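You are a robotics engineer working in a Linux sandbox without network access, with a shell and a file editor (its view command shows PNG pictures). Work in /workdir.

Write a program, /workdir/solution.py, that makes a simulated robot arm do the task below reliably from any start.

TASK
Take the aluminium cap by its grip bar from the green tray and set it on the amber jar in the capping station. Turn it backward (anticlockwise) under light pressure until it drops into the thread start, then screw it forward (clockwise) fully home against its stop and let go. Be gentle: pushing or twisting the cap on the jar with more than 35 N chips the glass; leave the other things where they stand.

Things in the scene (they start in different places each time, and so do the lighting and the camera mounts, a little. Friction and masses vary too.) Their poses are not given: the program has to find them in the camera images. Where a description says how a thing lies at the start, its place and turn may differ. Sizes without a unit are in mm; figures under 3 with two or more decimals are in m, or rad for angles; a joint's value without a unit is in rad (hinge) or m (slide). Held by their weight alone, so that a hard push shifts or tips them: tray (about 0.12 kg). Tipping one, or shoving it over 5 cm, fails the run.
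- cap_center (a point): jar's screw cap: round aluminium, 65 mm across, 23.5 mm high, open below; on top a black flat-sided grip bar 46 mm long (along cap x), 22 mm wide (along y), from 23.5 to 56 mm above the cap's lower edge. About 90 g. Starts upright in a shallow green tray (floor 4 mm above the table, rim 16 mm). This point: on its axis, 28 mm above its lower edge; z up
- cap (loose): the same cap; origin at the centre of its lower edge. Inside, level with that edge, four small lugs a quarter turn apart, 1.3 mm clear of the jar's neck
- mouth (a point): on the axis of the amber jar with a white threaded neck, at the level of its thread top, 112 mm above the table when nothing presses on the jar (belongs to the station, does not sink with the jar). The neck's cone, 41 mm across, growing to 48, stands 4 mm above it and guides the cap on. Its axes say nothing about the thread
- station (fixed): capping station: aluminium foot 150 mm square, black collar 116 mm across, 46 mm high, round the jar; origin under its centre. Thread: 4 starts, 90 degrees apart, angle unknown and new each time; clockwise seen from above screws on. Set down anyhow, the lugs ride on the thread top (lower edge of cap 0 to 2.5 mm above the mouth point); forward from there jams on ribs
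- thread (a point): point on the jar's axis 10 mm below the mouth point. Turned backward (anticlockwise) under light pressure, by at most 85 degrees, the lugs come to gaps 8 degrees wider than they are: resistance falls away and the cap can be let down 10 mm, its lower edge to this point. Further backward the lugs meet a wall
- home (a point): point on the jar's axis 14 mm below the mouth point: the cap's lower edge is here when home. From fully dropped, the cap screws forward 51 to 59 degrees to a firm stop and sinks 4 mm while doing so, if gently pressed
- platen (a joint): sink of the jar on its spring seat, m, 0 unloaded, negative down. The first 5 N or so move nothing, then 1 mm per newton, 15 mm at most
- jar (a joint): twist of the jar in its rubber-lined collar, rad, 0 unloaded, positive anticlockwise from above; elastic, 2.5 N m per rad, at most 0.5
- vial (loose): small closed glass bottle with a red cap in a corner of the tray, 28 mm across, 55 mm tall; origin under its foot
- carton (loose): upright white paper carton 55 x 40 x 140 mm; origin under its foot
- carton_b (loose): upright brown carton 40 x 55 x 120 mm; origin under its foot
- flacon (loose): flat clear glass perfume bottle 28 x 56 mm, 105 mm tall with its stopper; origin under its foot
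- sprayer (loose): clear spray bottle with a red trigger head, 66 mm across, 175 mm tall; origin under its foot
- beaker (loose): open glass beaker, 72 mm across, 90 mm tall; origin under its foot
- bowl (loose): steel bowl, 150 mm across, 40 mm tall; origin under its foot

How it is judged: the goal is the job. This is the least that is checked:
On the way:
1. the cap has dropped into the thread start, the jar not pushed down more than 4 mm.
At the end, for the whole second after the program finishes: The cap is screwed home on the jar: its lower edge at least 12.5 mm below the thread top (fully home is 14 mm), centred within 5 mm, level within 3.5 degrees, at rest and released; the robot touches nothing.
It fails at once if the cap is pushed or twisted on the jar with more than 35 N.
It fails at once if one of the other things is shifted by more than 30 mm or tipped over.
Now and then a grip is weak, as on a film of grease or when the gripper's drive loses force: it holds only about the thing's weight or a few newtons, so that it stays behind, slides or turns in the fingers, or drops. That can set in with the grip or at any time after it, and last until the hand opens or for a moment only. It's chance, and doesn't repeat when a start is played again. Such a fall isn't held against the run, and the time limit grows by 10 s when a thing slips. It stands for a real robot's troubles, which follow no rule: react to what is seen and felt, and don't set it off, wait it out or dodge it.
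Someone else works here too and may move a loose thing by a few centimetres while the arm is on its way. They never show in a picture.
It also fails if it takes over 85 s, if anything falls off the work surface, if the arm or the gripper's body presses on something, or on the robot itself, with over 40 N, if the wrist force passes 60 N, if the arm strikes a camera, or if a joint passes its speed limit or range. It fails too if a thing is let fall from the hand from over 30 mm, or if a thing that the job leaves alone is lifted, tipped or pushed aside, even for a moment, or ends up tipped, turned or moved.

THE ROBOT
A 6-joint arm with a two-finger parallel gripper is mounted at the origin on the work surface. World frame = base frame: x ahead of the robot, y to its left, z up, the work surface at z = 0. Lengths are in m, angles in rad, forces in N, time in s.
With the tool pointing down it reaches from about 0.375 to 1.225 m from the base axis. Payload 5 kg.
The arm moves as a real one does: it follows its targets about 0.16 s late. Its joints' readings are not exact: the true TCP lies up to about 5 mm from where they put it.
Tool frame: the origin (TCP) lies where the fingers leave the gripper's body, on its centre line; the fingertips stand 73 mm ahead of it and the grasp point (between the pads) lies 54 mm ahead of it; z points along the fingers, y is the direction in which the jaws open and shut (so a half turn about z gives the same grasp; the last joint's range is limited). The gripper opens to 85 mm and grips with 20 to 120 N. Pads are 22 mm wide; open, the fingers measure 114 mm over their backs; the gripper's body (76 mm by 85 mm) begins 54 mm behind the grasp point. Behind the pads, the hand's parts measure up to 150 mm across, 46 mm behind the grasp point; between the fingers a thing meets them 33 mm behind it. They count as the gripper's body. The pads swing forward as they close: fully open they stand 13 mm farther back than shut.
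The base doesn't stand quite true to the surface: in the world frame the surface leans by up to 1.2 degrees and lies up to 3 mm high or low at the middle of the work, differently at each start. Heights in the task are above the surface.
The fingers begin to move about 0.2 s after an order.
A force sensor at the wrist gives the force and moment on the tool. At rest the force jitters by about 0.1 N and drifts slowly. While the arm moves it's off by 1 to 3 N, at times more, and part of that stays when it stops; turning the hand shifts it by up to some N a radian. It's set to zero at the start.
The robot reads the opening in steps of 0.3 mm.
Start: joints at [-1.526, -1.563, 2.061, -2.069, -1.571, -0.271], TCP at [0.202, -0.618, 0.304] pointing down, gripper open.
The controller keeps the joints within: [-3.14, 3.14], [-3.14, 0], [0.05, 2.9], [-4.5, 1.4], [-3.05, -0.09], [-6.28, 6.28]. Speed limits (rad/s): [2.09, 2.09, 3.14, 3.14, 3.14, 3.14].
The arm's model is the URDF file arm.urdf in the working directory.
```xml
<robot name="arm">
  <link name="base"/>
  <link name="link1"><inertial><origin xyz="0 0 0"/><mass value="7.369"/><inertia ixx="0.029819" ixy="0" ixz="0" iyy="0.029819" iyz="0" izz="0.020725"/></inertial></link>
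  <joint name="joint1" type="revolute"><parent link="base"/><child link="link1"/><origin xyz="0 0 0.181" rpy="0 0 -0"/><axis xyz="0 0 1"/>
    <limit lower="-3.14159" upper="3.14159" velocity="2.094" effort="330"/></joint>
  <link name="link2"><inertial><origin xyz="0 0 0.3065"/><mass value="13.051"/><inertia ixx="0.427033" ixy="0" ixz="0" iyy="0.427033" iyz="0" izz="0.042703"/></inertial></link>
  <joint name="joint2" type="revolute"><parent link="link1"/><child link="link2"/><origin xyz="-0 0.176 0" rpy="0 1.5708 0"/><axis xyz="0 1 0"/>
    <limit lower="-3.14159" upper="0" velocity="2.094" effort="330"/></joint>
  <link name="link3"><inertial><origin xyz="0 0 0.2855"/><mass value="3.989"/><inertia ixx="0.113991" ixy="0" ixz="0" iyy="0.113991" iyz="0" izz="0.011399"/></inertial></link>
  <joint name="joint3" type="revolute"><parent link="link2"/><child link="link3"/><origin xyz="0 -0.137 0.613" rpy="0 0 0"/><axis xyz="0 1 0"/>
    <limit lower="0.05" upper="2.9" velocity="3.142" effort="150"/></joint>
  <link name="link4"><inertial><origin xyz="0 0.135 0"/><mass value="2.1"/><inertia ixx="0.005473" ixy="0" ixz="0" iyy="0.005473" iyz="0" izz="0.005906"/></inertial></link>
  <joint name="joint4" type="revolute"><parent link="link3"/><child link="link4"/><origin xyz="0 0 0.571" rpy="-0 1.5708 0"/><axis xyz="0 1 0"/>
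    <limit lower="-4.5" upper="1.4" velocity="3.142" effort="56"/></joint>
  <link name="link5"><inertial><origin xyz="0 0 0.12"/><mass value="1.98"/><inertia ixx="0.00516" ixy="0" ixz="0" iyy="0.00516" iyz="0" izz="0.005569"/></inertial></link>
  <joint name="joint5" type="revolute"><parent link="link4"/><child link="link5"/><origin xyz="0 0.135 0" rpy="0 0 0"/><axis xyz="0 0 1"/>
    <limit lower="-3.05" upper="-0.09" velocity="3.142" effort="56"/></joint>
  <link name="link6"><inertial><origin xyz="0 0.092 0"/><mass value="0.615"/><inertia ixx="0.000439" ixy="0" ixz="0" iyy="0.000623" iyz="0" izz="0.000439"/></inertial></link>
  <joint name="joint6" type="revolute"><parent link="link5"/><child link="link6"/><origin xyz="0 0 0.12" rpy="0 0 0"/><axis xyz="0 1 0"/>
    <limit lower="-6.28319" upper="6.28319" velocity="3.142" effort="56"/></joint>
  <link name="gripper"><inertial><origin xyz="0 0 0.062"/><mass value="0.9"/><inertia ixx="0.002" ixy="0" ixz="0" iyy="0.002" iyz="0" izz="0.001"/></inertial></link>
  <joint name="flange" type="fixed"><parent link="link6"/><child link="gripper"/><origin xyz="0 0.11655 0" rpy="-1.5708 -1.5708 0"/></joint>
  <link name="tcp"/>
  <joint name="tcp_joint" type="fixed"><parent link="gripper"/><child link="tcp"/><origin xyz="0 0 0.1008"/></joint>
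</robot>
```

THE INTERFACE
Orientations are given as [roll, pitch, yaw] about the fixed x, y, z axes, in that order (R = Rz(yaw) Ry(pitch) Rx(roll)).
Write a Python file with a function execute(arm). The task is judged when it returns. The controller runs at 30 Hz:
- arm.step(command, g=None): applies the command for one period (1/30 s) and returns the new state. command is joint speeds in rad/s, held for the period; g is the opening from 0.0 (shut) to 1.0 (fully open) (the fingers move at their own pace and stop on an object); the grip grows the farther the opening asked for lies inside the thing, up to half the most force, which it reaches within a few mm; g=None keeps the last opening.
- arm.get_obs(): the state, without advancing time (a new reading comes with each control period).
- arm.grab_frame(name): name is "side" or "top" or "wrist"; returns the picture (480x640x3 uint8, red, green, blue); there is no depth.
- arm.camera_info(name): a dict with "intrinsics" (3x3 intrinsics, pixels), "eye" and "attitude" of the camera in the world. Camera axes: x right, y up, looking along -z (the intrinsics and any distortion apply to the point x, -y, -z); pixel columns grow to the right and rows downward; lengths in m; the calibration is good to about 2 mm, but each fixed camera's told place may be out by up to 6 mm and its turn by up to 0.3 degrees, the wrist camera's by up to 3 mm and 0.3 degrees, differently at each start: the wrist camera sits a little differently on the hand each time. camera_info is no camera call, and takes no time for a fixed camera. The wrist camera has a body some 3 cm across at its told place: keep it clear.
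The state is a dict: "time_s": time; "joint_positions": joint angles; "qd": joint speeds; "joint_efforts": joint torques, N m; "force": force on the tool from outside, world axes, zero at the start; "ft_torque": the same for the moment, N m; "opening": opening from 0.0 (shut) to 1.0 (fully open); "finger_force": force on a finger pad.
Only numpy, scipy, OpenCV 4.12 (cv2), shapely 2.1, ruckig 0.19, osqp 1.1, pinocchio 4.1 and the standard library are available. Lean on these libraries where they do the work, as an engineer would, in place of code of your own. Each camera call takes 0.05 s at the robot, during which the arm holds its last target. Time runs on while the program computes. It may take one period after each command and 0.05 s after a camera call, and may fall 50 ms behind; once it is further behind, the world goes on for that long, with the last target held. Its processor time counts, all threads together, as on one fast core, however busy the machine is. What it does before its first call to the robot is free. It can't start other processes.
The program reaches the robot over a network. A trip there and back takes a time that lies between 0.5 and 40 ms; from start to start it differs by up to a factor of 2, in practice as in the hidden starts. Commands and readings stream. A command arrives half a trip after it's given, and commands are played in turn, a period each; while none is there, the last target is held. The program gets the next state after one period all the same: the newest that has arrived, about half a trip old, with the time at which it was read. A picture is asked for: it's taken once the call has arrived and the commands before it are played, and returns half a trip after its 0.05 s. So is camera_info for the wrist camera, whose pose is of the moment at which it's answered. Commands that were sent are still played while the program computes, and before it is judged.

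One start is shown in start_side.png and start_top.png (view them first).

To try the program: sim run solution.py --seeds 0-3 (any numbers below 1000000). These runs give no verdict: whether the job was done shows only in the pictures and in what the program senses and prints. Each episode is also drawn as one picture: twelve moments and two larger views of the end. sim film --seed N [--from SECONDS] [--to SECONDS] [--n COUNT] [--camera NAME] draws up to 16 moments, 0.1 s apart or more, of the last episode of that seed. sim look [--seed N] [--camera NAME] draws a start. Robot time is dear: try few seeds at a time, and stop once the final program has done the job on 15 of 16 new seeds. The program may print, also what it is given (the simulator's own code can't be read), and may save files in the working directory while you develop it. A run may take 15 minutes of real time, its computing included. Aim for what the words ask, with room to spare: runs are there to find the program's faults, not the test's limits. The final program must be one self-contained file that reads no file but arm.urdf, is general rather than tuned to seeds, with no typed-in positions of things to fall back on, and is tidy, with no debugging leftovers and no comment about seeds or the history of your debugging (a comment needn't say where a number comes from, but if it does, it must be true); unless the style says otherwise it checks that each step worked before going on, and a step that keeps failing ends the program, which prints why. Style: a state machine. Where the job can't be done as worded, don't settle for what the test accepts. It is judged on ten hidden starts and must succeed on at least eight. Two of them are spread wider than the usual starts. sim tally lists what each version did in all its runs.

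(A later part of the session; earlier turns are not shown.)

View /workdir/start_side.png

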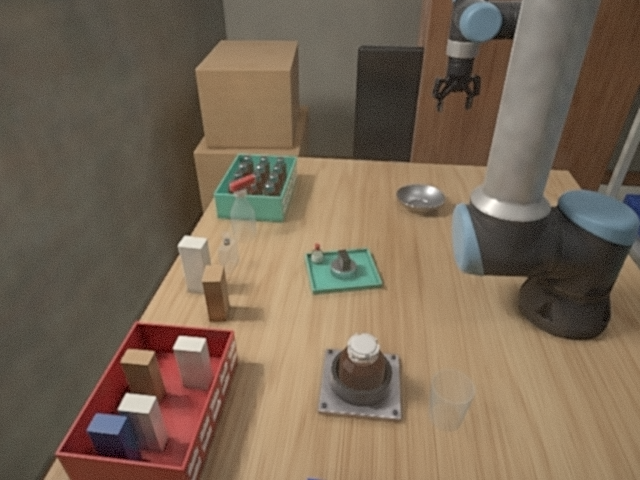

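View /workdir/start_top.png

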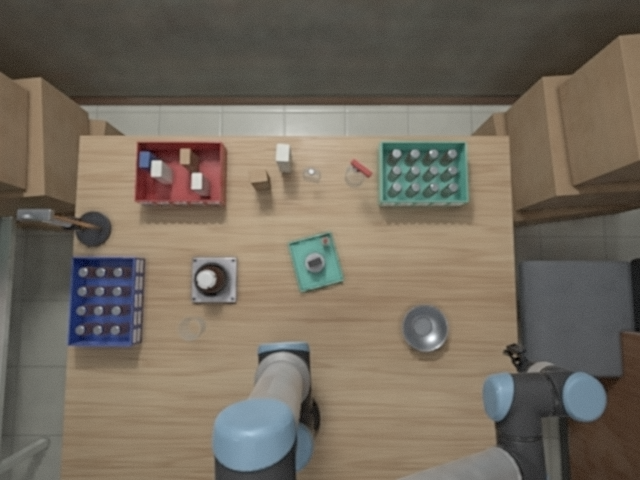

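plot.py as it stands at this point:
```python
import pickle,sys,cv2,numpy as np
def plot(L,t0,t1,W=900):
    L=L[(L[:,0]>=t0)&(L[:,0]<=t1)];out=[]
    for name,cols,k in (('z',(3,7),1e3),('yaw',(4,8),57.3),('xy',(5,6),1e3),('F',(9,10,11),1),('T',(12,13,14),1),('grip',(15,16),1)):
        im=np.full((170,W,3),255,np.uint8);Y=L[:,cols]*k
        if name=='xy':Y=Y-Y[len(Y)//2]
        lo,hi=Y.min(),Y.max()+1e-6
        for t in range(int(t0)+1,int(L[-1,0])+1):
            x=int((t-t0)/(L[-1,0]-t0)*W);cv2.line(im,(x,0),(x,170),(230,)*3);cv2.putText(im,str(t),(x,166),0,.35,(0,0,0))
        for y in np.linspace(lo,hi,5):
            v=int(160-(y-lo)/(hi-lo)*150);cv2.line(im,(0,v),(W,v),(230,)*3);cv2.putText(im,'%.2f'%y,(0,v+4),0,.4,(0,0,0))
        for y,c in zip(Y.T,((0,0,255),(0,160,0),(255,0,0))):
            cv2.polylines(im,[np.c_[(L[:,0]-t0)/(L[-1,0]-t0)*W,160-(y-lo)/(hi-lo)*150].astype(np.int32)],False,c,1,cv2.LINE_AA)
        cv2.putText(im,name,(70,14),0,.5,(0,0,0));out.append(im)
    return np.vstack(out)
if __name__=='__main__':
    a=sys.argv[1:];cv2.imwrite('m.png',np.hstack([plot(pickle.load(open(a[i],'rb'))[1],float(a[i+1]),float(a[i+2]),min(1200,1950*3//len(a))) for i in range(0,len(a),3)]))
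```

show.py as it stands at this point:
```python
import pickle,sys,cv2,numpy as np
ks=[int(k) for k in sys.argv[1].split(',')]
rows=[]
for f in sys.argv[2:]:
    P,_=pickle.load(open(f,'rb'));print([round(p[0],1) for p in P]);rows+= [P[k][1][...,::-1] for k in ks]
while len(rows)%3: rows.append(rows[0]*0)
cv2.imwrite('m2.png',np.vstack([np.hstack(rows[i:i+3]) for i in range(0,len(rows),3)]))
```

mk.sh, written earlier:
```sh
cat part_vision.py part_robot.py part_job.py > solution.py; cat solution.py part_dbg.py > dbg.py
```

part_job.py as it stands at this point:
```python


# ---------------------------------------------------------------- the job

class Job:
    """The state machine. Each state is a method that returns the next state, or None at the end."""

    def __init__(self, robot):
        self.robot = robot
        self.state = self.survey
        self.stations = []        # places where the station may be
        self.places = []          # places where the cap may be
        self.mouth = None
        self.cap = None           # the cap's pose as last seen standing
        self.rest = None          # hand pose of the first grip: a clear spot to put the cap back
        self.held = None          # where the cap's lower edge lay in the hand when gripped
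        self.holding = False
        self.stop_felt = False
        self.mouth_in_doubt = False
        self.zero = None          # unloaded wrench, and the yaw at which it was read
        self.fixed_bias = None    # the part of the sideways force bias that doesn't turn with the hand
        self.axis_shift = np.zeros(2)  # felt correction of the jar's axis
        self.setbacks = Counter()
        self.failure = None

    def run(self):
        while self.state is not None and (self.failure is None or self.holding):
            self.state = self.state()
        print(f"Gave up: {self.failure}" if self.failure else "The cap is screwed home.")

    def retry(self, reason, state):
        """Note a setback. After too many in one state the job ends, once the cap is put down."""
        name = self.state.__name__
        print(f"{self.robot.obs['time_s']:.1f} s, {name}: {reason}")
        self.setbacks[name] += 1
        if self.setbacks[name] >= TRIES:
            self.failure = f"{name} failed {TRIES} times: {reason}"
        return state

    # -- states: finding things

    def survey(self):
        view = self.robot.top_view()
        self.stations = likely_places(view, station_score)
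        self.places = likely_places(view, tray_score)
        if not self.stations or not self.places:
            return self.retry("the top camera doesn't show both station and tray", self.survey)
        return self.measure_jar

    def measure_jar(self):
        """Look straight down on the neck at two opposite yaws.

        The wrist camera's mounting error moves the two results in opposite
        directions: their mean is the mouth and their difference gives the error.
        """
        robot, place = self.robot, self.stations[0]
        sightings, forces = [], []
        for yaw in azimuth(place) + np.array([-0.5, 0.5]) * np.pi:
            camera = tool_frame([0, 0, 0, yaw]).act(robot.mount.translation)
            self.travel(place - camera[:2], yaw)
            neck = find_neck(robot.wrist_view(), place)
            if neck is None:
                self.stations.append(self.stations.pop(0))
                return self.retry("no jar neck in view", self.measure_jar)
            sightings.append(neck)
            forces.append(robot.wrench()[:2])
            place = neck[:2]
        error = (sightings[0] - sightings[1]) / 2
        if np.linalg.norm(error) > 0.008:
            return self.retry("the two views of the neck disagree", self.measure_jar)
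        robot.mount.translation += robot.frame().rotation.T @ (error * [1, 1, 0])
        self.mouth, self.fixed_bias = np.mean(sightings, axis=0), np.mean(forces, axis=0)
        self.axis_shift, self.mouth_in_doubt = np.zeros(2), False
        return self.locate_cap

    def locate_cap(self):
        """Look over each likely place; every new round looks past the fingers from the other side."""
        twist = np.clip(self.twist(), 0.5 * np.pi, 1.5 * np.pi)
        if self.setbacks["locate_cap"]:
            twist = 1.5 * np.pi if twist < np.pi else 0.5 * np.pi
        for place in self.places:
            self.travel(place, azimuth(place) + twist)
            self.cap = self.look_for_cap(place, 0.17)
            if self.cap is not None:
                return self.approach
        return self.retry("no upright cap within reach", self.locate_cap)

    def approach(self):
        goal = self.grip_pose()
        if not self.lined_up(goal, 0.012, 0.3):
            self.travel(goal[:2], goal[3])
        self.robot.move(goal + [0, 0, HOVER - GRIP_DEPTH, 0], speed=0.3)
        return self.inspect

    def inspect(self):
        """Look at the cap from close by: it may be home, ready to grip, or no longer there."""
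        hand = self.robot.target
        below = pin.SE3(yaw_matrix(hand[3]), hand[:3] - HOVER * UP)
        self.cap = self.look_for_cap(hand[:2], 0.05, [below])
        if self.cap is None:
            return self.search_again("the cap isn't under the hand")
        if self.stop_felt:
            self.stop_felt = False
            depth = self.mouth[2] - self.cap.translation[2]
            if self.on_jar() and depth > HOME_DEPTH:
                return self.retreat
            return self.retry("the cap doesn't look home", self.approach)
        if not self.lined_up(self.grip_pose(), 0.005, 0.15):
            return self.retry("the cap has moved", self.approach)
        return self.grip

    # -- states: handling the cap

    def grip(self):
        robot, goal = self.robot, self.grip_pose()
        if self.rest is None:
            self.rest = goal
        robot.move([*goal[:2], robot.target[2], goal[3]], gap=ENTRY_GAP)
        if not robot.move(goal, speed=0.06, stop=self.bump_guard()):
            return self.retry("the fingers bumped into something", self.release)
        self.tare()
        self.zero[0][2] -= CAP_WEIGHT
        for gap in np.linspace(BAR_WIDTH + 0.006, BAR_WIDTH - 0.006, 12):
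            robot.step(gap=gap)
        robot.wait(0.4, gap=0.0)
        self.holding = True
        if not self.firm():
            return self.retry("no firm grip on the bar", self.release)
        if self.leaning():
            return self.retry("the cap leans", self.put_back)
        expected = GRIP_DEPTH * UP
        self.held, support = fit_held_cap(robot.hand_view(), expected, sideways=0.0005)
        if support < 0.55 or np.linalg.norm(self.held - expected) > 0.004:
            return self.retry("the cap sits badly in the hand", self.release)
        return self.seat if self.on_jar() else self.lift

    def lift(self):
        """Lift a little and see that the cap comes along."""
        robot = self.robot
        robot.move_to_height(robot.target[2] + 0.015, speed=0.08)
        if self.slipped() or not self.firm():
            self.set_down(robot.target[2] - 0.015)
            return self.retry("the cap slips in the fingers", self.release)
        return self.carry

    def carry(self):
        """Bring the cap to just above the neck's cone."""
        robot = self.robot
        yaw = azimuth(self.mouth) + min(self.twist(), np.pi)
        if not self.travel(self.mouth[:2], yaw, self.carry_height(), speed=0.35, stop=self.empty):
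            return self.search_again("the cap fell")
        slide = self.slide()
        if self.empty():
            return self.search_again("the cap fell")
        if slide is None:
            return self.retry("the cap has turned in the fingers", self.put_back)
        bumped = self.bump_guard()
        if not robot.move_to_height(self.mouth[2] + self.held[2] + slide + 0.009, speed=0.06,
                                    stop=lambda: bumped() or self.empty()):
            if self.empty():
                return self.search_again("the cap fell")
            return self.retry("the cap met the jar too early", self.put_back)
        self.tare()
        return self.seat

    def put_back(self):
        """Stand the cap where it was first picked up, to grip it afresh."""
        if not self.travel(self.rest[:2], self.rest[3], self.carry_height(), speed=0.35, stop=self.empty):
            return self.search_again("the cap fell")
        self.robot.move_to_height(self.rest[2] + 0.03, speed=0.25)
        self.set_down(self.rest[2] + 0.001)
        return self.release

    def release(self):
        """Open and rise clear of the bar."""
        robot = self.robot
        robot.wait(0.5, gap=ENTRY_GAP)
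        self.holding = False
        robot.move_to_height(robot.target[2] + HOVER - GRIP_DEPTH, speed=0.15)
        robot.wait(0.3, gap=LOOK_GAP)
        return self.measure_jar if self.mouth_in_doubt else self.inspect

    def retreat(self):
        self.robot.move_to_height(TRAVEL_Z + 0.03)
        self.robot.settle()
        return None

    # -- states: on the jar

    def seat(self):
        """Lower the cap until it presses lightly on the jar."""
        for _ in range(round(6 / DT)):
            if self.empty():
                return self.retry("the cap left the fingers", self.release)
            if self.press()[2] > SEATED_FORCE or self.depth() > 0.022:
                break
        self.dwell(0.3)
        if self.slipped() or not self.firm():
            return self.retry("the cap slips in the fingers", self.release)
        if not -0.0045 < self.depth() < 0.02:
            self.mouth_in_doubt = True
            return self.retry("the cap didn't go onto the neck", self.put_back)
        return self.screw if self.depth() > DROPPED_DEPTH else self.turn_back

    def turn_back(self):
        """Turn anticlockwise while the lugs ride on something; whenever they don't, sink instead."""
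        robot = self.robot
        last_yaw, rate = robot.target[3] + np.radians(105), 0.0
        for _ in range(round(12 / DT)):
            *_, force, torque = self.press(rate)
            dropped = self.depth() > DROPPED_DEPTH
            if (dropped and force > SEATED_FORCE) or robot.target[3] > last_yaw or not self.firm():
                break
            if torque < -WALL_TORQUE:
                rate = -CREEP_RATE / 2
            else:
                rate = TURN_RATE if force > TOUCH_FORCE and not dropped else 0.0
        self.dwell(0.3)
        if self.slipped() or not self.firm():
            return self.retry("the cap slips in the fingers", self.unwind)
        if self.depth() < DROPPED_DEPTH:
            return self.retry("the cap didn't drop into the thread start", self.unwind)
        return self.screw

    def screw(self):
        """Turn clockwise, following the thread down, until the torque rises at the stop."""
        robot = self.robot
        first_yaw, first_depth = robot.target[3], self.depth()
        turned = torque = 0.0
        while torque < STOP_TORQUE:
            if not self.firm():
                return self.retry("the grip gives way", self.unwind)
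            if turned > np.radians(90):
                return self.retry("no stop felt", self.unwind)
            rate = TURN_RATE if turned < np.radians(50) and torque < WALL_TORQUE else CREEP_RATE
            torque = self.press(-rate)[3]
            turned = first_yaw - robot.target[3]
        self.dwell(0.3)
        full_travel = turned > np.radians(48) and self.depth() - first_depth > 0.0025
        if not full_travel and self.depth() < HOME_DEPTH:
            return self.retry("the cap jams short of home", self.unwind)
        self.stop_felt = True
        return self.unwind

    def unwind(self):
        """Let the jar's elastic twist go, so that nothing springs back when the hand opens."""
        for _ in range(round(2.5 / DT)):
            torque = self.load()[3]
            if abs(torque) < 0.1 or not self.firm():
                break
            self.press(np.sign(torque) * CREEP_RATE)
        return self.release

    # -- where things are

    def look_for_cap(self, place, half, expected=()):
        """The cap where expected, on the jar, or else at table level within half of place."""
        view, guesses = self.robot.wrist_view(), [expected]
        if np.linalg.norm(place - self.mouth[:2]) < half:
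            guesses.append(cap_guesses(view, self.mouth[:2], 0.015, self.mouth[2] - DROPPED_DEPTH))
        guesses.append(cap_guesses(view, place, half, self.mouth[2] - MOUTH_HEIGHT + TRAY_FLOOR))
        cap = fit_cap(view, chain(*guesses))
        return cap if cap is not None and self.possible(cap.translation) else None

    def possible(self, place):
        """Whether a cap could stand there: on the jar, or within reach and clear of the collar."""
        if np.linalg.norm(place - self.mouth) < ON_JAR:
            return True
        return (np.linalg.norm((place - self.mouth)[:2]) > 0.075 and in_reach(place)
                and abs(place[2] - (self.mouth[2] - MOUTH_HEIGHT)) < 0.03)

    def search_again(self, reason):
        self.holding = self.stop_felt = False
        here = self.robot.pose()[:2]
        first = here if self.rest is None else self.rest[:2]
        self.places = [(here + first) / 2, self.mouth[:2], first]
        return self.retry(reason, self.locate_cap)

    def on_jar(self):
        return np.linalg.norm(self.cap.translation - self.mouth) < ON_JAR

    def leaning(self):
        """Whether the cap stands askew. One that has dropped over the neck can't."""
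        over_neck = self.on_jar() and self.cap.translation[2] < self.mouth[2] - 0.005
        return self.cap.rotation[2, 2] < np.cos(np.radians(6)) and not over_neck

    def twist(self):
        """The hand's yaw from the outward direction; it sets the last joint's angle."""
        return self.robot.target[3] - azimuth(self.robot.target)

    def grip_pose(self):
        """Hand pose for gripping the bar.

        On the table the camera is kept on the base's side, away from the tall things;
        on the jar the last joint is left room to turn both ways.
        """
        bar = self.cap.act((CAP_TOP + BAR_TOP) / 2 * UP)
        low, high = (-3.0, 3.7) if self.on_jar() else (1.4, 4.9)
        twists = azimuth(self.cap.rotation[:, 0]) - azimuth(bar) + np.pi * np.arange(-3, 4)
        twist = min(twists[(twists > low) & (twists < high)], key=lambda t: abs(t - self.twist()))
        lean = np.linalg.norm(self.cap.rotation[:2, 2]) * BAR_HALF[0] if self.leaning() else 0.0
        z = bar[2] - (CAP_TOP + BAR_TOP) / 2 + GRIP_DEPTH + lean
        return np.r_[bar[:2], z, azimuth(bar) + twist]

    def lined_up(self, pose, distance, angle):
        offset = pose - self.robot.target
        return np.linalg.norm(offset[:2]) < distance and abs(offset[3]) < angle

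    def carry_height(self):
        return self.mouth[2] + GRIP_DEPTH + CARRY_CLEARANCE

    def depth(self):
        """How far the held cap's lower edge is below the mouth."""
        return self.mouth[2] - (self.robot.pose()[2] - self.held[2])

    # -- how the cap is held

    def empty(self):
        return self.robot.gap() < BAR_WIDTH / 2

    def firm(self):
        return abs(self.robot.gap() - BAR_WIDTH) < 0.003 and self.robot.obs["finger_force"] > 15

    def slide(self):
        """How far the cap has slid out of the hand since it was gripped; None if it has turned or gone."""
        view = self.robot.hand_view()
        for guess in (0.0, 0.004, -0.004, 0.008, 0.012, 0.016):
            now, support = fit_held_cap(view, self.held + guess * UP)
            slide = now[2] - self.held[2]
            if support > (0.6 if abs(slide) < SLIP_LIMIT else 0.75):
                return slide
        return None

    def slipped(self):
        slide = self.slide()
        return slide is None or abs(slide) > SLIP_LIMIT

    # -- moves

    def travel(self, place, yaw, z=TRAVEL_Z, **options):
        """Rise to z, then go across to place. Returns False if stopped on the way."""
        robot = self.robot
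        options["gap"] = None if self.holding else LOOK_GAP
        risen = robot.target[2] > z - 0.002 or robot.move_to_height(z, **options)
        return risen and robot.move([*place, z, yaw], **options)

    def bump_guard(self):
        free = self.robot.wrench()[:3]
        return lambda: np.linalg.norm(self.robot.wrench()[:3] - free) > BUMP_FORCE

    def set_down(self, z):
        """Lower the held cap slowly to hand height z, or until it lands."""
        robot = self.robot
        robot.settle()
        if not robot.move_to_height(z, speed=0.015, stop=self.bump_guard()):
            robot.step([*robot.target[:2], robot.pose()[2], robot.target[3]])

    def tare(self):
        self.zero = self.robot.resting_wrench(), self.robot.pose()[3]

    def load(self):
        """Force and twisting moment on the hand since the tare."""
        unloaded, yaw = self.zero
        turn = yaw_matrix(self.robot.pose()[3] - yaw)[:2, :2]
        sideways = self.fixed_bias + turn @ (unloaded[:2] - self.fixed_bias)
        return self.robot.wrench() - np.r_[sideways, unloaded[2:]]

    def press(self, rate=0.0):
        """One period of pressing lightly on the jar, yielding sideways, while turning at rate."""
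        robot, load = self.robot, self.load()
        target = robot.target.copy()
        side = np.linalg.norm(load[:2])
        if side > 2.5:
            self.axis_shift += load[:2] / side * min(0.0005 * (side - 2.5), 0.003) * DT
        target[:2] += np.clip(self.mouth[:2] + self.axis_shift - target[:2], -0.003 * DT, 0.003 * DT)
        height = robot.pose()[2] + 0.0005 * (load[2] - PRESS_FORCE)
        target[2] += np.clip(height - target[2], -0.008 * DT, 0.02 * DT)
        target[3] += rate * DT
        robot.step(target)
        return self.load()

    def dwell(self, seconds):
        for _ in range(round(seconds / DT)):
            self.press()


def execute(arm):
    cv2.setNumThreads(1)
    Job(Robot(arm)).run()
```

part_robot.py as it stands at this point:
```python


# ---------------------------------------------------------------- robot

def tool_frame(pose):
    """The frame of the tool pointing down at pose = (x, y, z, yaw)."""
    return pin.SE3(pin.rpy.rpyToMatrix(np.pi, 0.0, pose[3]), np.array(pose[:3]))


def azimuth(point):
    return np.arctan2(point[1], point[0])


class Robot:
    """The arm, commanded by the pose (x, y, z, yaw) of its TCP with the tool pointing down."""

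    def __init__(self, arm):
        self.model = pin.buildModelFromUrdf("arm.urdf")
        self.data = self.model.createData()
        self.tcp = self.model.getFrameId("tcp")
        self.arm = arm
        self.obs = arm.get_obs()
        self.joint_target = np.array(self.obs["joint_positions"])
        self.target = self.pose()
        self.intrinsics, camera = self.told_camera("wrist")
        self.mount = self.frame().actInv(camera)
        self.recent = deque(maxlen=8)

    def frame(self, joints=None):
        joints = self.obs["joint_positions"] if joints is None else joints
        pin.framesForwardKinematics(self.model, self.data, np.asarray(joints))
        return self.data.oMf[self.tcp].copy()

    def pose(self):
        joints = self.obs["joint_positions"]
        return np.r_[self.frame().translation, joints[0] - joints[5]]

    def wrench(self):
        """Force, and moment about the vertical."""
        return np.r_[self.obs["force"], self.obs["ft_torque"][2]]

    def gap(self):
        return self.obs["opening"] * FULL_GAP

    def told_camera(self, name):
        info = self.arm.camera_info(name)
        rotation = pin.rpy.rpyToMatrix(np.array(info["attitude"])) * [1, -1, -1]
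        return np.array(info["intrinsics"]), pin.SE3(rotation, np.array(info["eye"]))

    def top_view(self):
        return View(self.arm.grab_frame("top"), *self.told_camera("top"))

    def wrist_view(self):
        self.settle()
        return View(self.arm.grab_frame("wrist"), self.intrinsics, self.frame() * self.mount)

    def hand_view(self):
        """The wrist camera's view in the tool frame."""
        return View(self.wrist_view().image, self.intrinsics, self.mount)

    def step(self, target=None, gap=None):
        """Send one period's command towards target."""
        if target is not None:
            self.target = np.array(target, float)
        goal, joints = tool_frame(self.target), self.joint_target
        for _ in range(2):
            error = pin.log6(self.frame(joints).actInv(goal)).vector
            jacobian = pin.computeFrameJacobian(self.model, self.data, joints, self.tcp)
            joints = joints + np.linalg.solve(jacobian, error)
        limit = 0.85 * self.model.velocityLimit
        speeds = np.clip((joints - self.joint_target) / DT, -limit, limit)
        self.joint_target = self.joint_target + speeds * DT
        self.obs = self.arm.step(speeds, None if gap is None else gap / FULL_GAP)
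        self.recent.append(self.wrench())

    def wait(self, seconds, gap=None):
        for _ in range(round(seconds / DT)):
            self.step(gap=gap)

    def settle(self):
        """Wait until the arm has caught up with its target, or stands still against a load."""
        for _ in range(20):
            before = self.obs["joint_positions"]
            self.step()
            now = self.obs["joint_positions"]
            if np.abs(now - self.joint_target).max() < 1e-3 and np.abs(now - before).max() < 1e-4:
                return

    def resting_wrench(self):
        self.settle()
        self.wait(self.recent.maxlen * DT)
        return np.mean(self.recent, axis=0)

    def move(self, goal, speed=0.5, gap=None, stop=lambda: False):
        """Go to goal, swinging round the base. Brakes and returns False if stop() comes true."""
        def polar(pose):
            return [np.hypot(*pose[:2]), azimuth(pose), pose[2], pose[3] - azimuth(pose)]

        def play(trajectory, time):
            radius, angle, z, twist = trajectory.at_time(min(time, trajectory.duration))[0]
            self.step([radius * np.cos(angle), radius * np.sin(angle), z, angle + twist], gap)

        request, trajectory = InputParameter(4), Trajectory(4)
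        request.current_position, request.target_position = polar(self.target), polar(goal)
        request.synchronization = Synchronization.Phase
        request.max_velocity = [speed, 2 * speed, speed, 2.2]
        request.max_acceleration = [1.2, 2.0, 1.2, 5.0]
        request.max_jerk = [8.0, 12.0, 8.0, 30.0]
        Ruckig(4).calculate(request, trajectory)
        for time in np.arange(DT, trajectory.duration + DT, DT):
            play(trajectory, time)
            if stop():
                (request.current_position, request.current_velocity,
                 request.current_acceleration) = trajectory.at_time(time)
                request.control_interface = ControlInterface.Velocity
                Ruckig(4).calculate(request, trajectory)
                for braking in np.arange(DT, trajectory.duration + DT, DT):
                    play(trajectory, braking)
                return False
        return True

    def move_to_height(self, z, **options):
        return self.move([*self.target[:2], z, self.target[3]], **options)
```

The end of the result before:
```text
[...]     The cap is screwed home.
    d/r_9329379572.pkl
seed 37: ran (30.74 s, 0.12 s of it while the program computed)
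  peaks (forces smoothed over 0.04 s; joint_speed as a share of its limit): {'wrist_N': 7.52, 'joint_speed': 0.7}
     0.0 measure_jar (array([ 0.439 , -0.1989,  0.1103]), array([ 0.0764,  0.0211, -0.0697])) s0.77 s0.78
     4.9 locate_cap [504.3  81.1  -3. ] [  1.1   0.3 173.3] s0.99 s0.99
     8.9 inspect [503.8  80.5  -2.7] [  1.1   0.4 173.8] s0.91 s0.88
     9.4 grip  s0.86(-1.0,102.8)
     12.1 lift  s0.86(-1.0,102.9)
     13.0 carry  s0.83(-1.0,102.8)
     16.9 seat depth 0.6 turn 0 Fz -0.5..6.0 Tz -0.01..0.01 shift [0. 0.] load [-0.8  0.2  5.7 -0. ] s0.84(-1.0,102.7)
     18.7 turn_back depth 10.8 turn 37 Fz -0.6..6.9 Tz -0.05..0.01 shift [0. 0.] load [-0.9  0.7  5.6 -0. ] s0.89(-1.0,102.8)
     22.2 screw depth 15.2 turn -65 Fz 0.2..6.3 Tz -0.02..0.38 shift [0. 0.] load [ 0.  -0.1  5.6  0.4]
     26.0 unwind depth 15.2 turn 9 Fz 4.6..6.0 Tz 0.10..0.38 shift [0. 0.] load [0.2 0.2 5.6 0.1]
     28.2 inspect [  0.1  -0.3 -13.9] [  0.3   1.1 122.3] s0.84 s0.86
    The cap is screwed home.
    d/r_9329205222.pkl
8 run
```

```bash
cd /workdir; (cat dbg.py; cat <<'E'
_once=set()
_l=Job.locate_cap;_sl=Job.slide;_m=Job.measure_jar
def locate_cap(s):
    r=_l(s)
    if 'l' not in _once: _once.add('l');s.cap.translation+=np.array([.025,-.02,0])
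    return r
def slide(s):
    if s.state.__name__=='carry' and 's' not in _once: _once.add('s');return None
    return _sl(s)
def measure_jar(s):
    r=_m(s);s.mouth+=np.array([.0022,.0022,0]);return r
Job.locate_cap=locate_cap;Job.slide=slide;Job.measure_jar=measure_jar
E
) > inj.py; sim run inj.py --seeds 38
```

```text
seed 38: ran (83.57 s, 5.34 s of it while the program computed)
  peaks (forces smoothed over 0.04 s; joint_speed as a share of its limit): {'wrist_N': 7.91, 'joint_speed': 0.71}
  printed:
     0.0 survey (array([0.452, 0.132]), array([ 0.536, -0.272]))
     0.0 measure_jar (array([0.4455, 0.1256, 0.1066]), array([ 0.0774,  0.0198, -0.0697])) s0.78 s0.79
     5.6 locate_cap [ 507.2 -279.9    5.9] [  0.6   1.5 152. ] s0.86 s0.86
    10.1 s, inspect: the cap has moved
     9.7 inspect [ 507.2 -280.     6. ] [  0.5   2.  152.2] s0.14 s0.95 s0.94
     12.5 inspect [ 506.7 -279.8    5.9] [  0.5  -0.5 152. ] s0.84 s0.81
    15.6 s, grip: no firm grip on the bar
     12.9 grip 
     17.0 inspect [ 506.7 -280.     6.2] [  0.5  -0.4 151.8] s0.85 s0.83
     17.1 grip  s0.94(0.3,102.6)
     19.8 lift  s0.94(0.3,102.6)
    23.2 s, carry: the cap has turned in the fingers
     20.6 carry 
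     23.2 put_back 
     29.6 inspect [ 506.7 -279.8    6.1] [  0.5  -0.4 151.8] s0.85 s0.85
     29.7 grip  s0.94(0.3,102.5)
     32.4 lift  s0.94(0.3,102.5)
     33.3 carry  s0.70(0.3,102.7)
     37.6 seat depth -1.9 turn 0 Fz -0.2..6.1 Tz -0.01..0.01 shift [0. 0.] load [-1.1 -0.   5.8 -0. ] s0.70(0.3,102.7)
    51.5 s, turn_back: the cap didn't drop into the thread start
     39.0 turn_back depth -1.7 turn 43 Fz 0.7..6.7 Tz -0.25..-0.00 shift [-6.1 -0.9] load [-2.7 -1.1  5.7 -0.2] s0.86(0.3,102.5)
     51.5 unwind depth -1.8 turn -6 Fz 5.4..6.1 Tz -0.25..-0.10 shift [-6.2 -0.9] load [-1.4 -0.   6.  -0.1]
    53.7 s, inspect: the cap isn't under the hand
     53.6 inspect  s0.31 s0.16 s0.21
    60.4 s, locate_cap: no upright cap within reach
     53.7 locate_cap  s0.63 s0.20 s0.20
    67.2 s, locate_cap: no upright cap within reach
     60.4 locate_cap  s0.35 s0.33 s0.35
    74.7 s, locate_cap: no upright cap within reach
     67.2 locate_cap  s0.29 s0.21 s0.22
    81.9 s, locate_cap: no upright cap within reach
     74.7 locate_cap  s0.34 s0.34 s0.34
    Gave up: locate_cap failed 4 times: no upright cap within reach
    d/r_9573044909.pkl
seed 38 drawn, picture: /workdir/pics/film_31_38.png
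1 run
```

```bash
cd /workdir; python plot.py d/r_9573044909.pkl 37.5 53; python -c "
import pickle;P=pickle.load(open('d/r_9573044909.pkl','rb'))[0];print([(i,round(p[0],1)) for i,p in enumerate(P)])"; python show.py 14,15,16 d/r_9573044909.pkl
```

View /workdir/m.png

View /workdir/m2.png

```text
[(0, 0.0), (1, 2.9), (2, 5.6), (3, 7.4), (4, 10.1), (5, 12.9), (6, 17.1), (7, 19.8), (8, 20.6), (9, 29.7), (10, 32.4), (11, 33.3), (12, 36.2), (13, 39.0), (14, 51.5), (15, 53.7), (16, 56.2), (17, 58.0), (18, 60.4), (19, 62.8), (20, 64.6), (21, 67.2), (22, 70.0), (23, 72.0), (24, 74.7), (25, 77.6), (26, 79.5), (27, 81.9)]
[0.0, 2.9, 5.6, 7.4, 10.1, 12.9, 17.1, 19.8, 20.6, 29.7, 32.4, 33.3, 36.2, 39.0, 51.5, 53.7, 56.2, 58.0, 60.4, 62.8, 64.6, 67.2, 70.0, 72.0, 74.7, 77.6, 79.5, 81.9]
```

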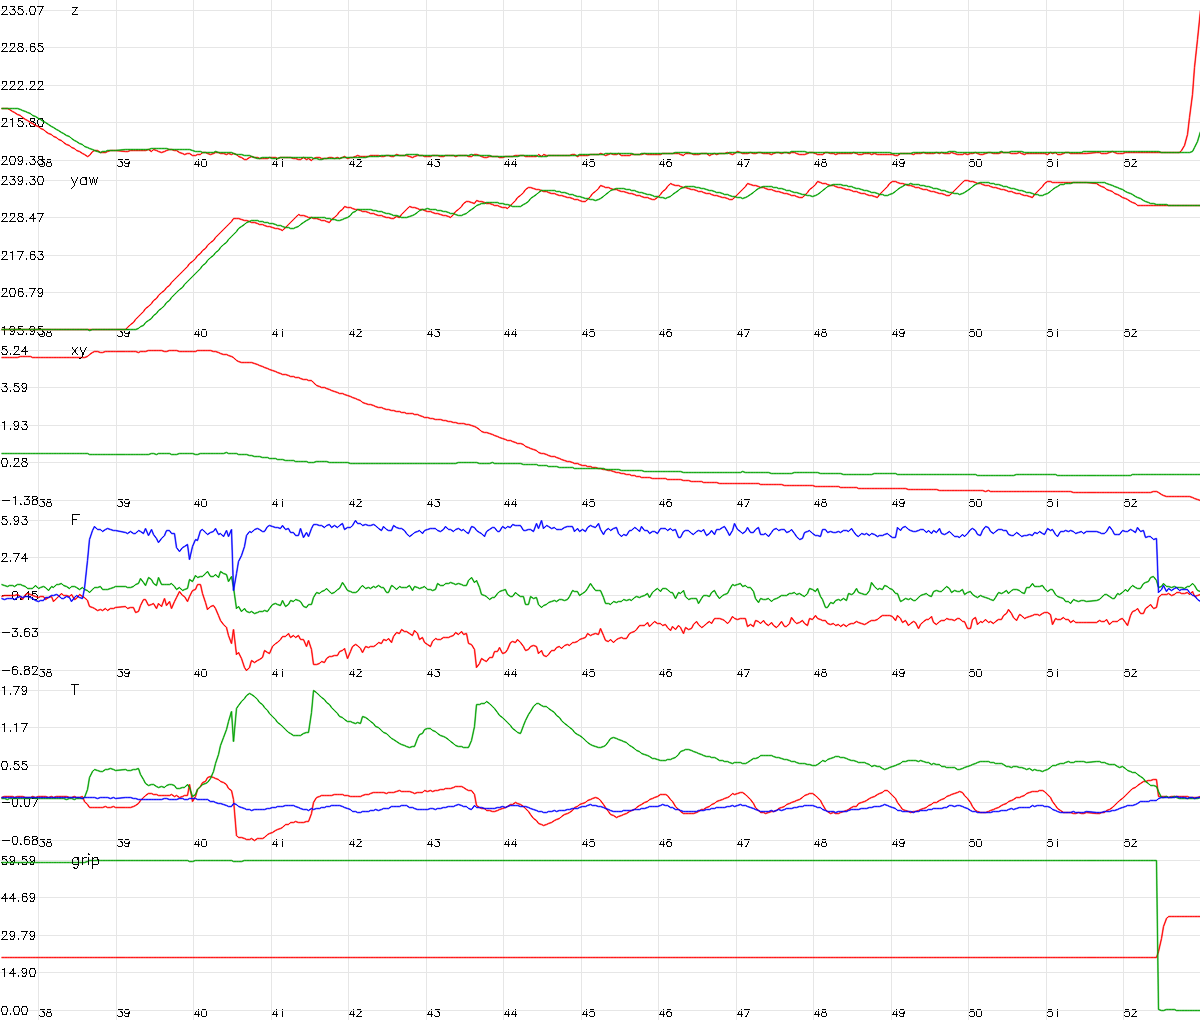

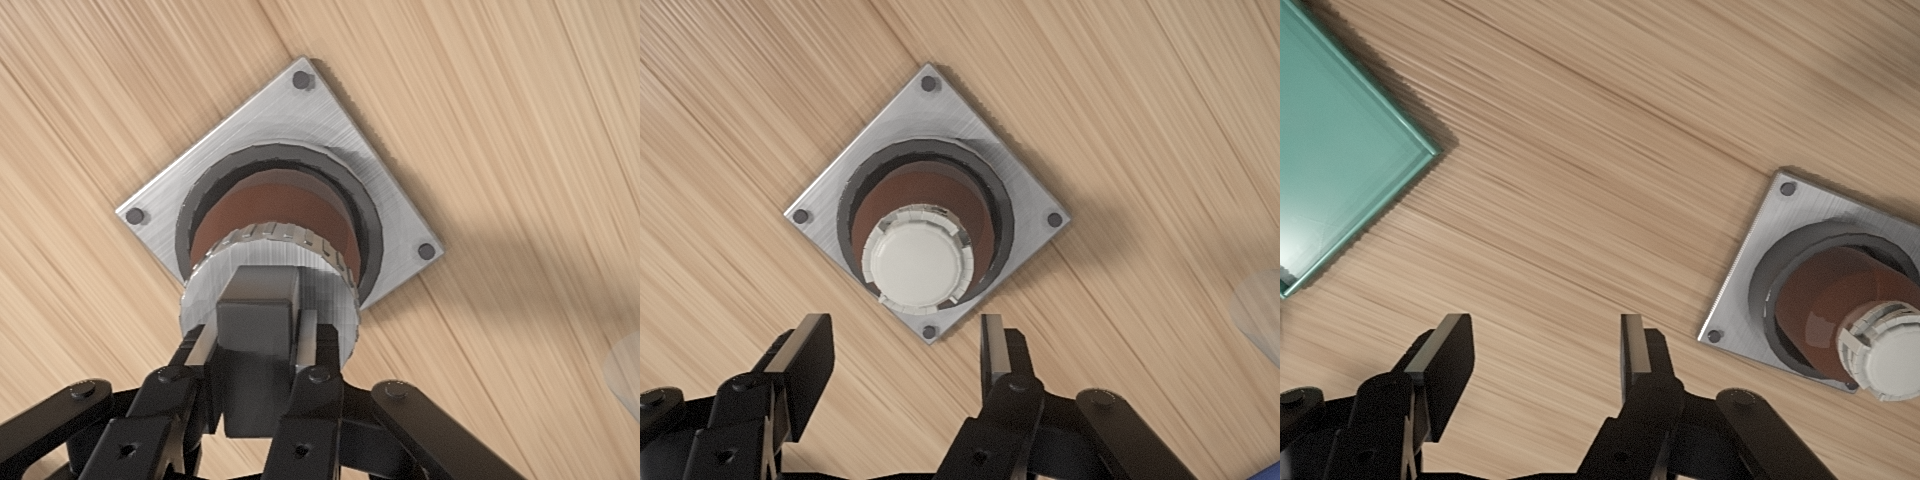

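```bash
cd /workdir; python - <<'E'
s=open('part_job.py').read()
def rep(a,b):
    global s
    assert s.count(a)==1,a
    s=s.replace(a,b)
a=s.index('    def seat');b=s.index('    def screw')
s=s[:a]+'''    def seat(self):
        """Lower the cap until it presses lightly on the jar."""
        for _ in range(round(6 / DT)):
            if self.empty():
                return self.retry("the cap left the fingers", self.release)
            if self.press()[2] > SEATED_FORCE or self.depth() > 0.022:
                break
        self.dwell(0.3)
        remedy = self.slip_remedy()
        if remedy:
            return self.retry("the cap slips in the fingers", remedy)
        if not -0.0045 < self.depth() < 0.02:
            return self.realign("the cap didn't go onto the neck")
        return self.screw if self.depth() > DROPPED_DEPTH else self.turn_back

    def turn_back(self):
        """Turn anticlockwise while the lugs ride on something; whenever they don't, sink instead."""
        robot = self.robot
        last_yaw, deadline = robot.target[3] + np.radians(105), robot.time() + 10
        rate = 0.0
        while robot.time() < deadline and robot.target[3] < last_yaw and self.firm():
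            *_, force, torque = self.press(rate)
            dropped = self.depth() > DROPPED_DEPTH
            if dropped and force > SEATED_FORCE:
                break
            if torque < -WALL_TORQUE:
                rate, deadline = -CREEP_RATE / 2, min(deadline, robot.time() + 3)
            else:
                rate = TURN_RATE if force > TOUCH_FORCE and not dropped else 0.0
        self.dwell(0.3)
        remedy = self.slip_remedy()
        if remedy:
            return self.retry("the cap slips in the fingers", remedy)
        if self.depth() < DROPPED_DEPTH:
            return self.realign("the cap didn't drop into the thread start")
        return self.screw

'''+s[b:]
rep('''    def on_jar(self)''','''    def realign(self, reason):
        """Off centre the cap would topple if let go: take it back, and measure the jar anew."""
        self.mouth_in_doubt = True
        return self.retry(reason, self.put_back)

    def on_jar(self)''')
rep('''    # -- moves''','''    def slip_remedy(self):
        """The state that cures a slip on the jar, or None if the grip has held."""
        slide = self.slide()
        if not self.firm():
            return self.release
        if slide is None:
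            return self.put_back if self.depth() < DROPPED_DEPTH else self.unwind
        return self.unwind if abs(slide) > SLIP_LIMIT else None

    # -- moves''')
rep('''    def slipped(self):
        slide = self.slide()
        return slide is None or abs(slide) > SLIP_LIMIT

''','')
rep('''        if self.slipped() or not self.firm():
            self.set_down''','''        slide = self.slide()
        if slide is None or abs(slide) > SLIP_LIMIT or not self.firm():
            self.set_down''')
rep('["finger_force"] > 15','["finger_force"] > 35')
rep('''        if side > 2.5:
''','''        # Above the thread, a lug caught on a rib gives a side force that doesn't point to the axis.
        caught = abs(load[3]) > WALL_TORQUE / 2 and self.depth() < 0.004
        if side > 2.5 and not caught:
''')
rep("self.robot.obs['time_s']","self.robot.time()")
rep('''        self.mouth_in_doubt = True
        return self.retry(reason''','''        self.mouth_in_doubt, self.places = True, [self.rest[:2]]
        return self.retry(reason''')
open('part_job.py','w').write(s)
s=open('part_robot.py').read()
rep('''    def gap(self)''','''    def time(self):
        return self.obs["time_s"]

    def gap(self)''')
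open('part_robot.py','w').write(s)
E
sh mk.sh
for p in ".0022 38" "-.0012 39"; do set -- $p; (cat dbg.py; cat <<E
_once=set();_m=Job.measure_jar
def measure_jar(s):
    r=_m(s)
    if not _once: _once.add(1);s.mouth+=np.array([$1,$1,0])
    return r
Job.measure_jar=measure_jar
E
) > inj.py; sim run inj.py --seeds $2; done
```

```text
seed 38: ran (32.0 s, 0.12 s of it while the program computed)
  peaks (forces smoothed over 0.04 s; joint_speed as a share of its limit): {'wrist_N': 7.1, 'joint_speed': 0.71}
  printed:
     0.0 survey (array([0.452, 0.132]), array([ 0.536, -0.272]))
     0.0 measure_jar (array([0.4455, 0.1256, 0.1066]), array([ 0.0774,  0.0198, -0.0697])) s0.78 s0.79
     5.6 locate_cap [ 507.2 -279.9    5.9] [  0.6   1.5 152. ] s0.86 s0.86
     9.7 inspect [ 506.7 -279.8    6. ] [  0.5  -0.4 151.9] s0.81 s0.81
     10.1 grip  s0.94(0.4,102.3)
     12.8 lift  s0.94(0.4,102.4)
     13.7 carry  s0.67(0.4,102.5)
     17.9 seat depth -2.0 turn 0 Fz -0.2..6.0 Tz -0.01..0.01 shift [0. 0.] load [-1.  -0.2  5.8 -0. ] s0.63(0.4,102.6)
     19.3 turn_back depth 9.9 turn 28 Fz 0.9..6.3 Tz -0.18..0.00 shift [-1.1 -0.9] load [-3.3 -2.   5.9 -0.1] s0.89(0.4,102.5)
     22.9 screw depth 14.9 turn -71 Fz 1.0..6.6 Tz -0.13..0.35 shift [-1.7 -1.7] load [-1.2 -2.6  5.7  0.3]
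     27.2 unwind depth 14.8 turn 9 Fz 5.1..6.2 Tz 0.10..0.36 shift [-1.7 -1.8] load [-1.2 -2.1  6.   0.1]
     29.4 inspect [ -1.1  -3.2 -14.4] [  0.6   2.3 163. ] s0.90 s0.90
    The cap is screwed home.
    d/r_9667039848.pkl
seed 38 drawn, picture: /workdir/pics/film_32_38.png
1 run
seed 39: ran (33.77 s, 0.15 s of it while the program computed)
  peaks (forces smoothed over 0.04 s; joint_speed as a share of its limit): {'wrist_N': 6.07, 'joint_speed': 0.7}
  printed:
     0.0 survey (array([ 0.616, -0.128]), array([0.496, 0.216]))
     0.0 measure_jar (array([ 0.6131, -0.132 ,  0.1125]), array([ 0.0749,  0.0195, -0.0697])) s0.78 s0.77
     5.0 locate_cap [515.4 215.6   7.7] [-0.3 -1.5 15.6] s0.99 s1.00
     9.2 inspect [515.5 216.4   8. ] [  -0.3    2.5 -164.2] s0.92 s0.91
     9.6 grip  s0.87(-0.4,102.6)
     12.3 lift  s0.83(-0.4,102.8)
     13.2 carry  s0.98(-0.4,102.4)
     17.2 seat depth -1.5 turn 0 Fz -0.3..6.1 Tz -0.01..0.02 shift [0. 0.] load [-0.4 -0.1  5.4  0. ] s0.98(-0.4,102.4)
     18.6 turn_back depth 10.7 turn 89 Fz -0.1..6.6 Tz -0.08..0.01 shift [0.3 0.2] load [ 1.7  2.   5.4 -0.1] s0.98(-0.4,102.3)
     24.9 screw depth 15.3 turn -69 Fz 0.9..6.8 Tz -0.07..0.35 shift [0.4 0.4] load [0.6 2.5 4.4 0.4]
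     29.1 unwind depth 15.5 turn 8 Fz 3.8..6.3 Tz 0.09..0.35 shift [0.4 0.4] load [0.6 2.  5.9 0.1]
     31.2 inspect [  2.7   1.8 -14.6] [  -0.5    2.6 -168.9] s0.88 s0.85
    The cap is screwed home.
    d/r_9710543132.pkl
seed 39 drawn, picture: /workdir/pics/film_33_39.png
1 run
```

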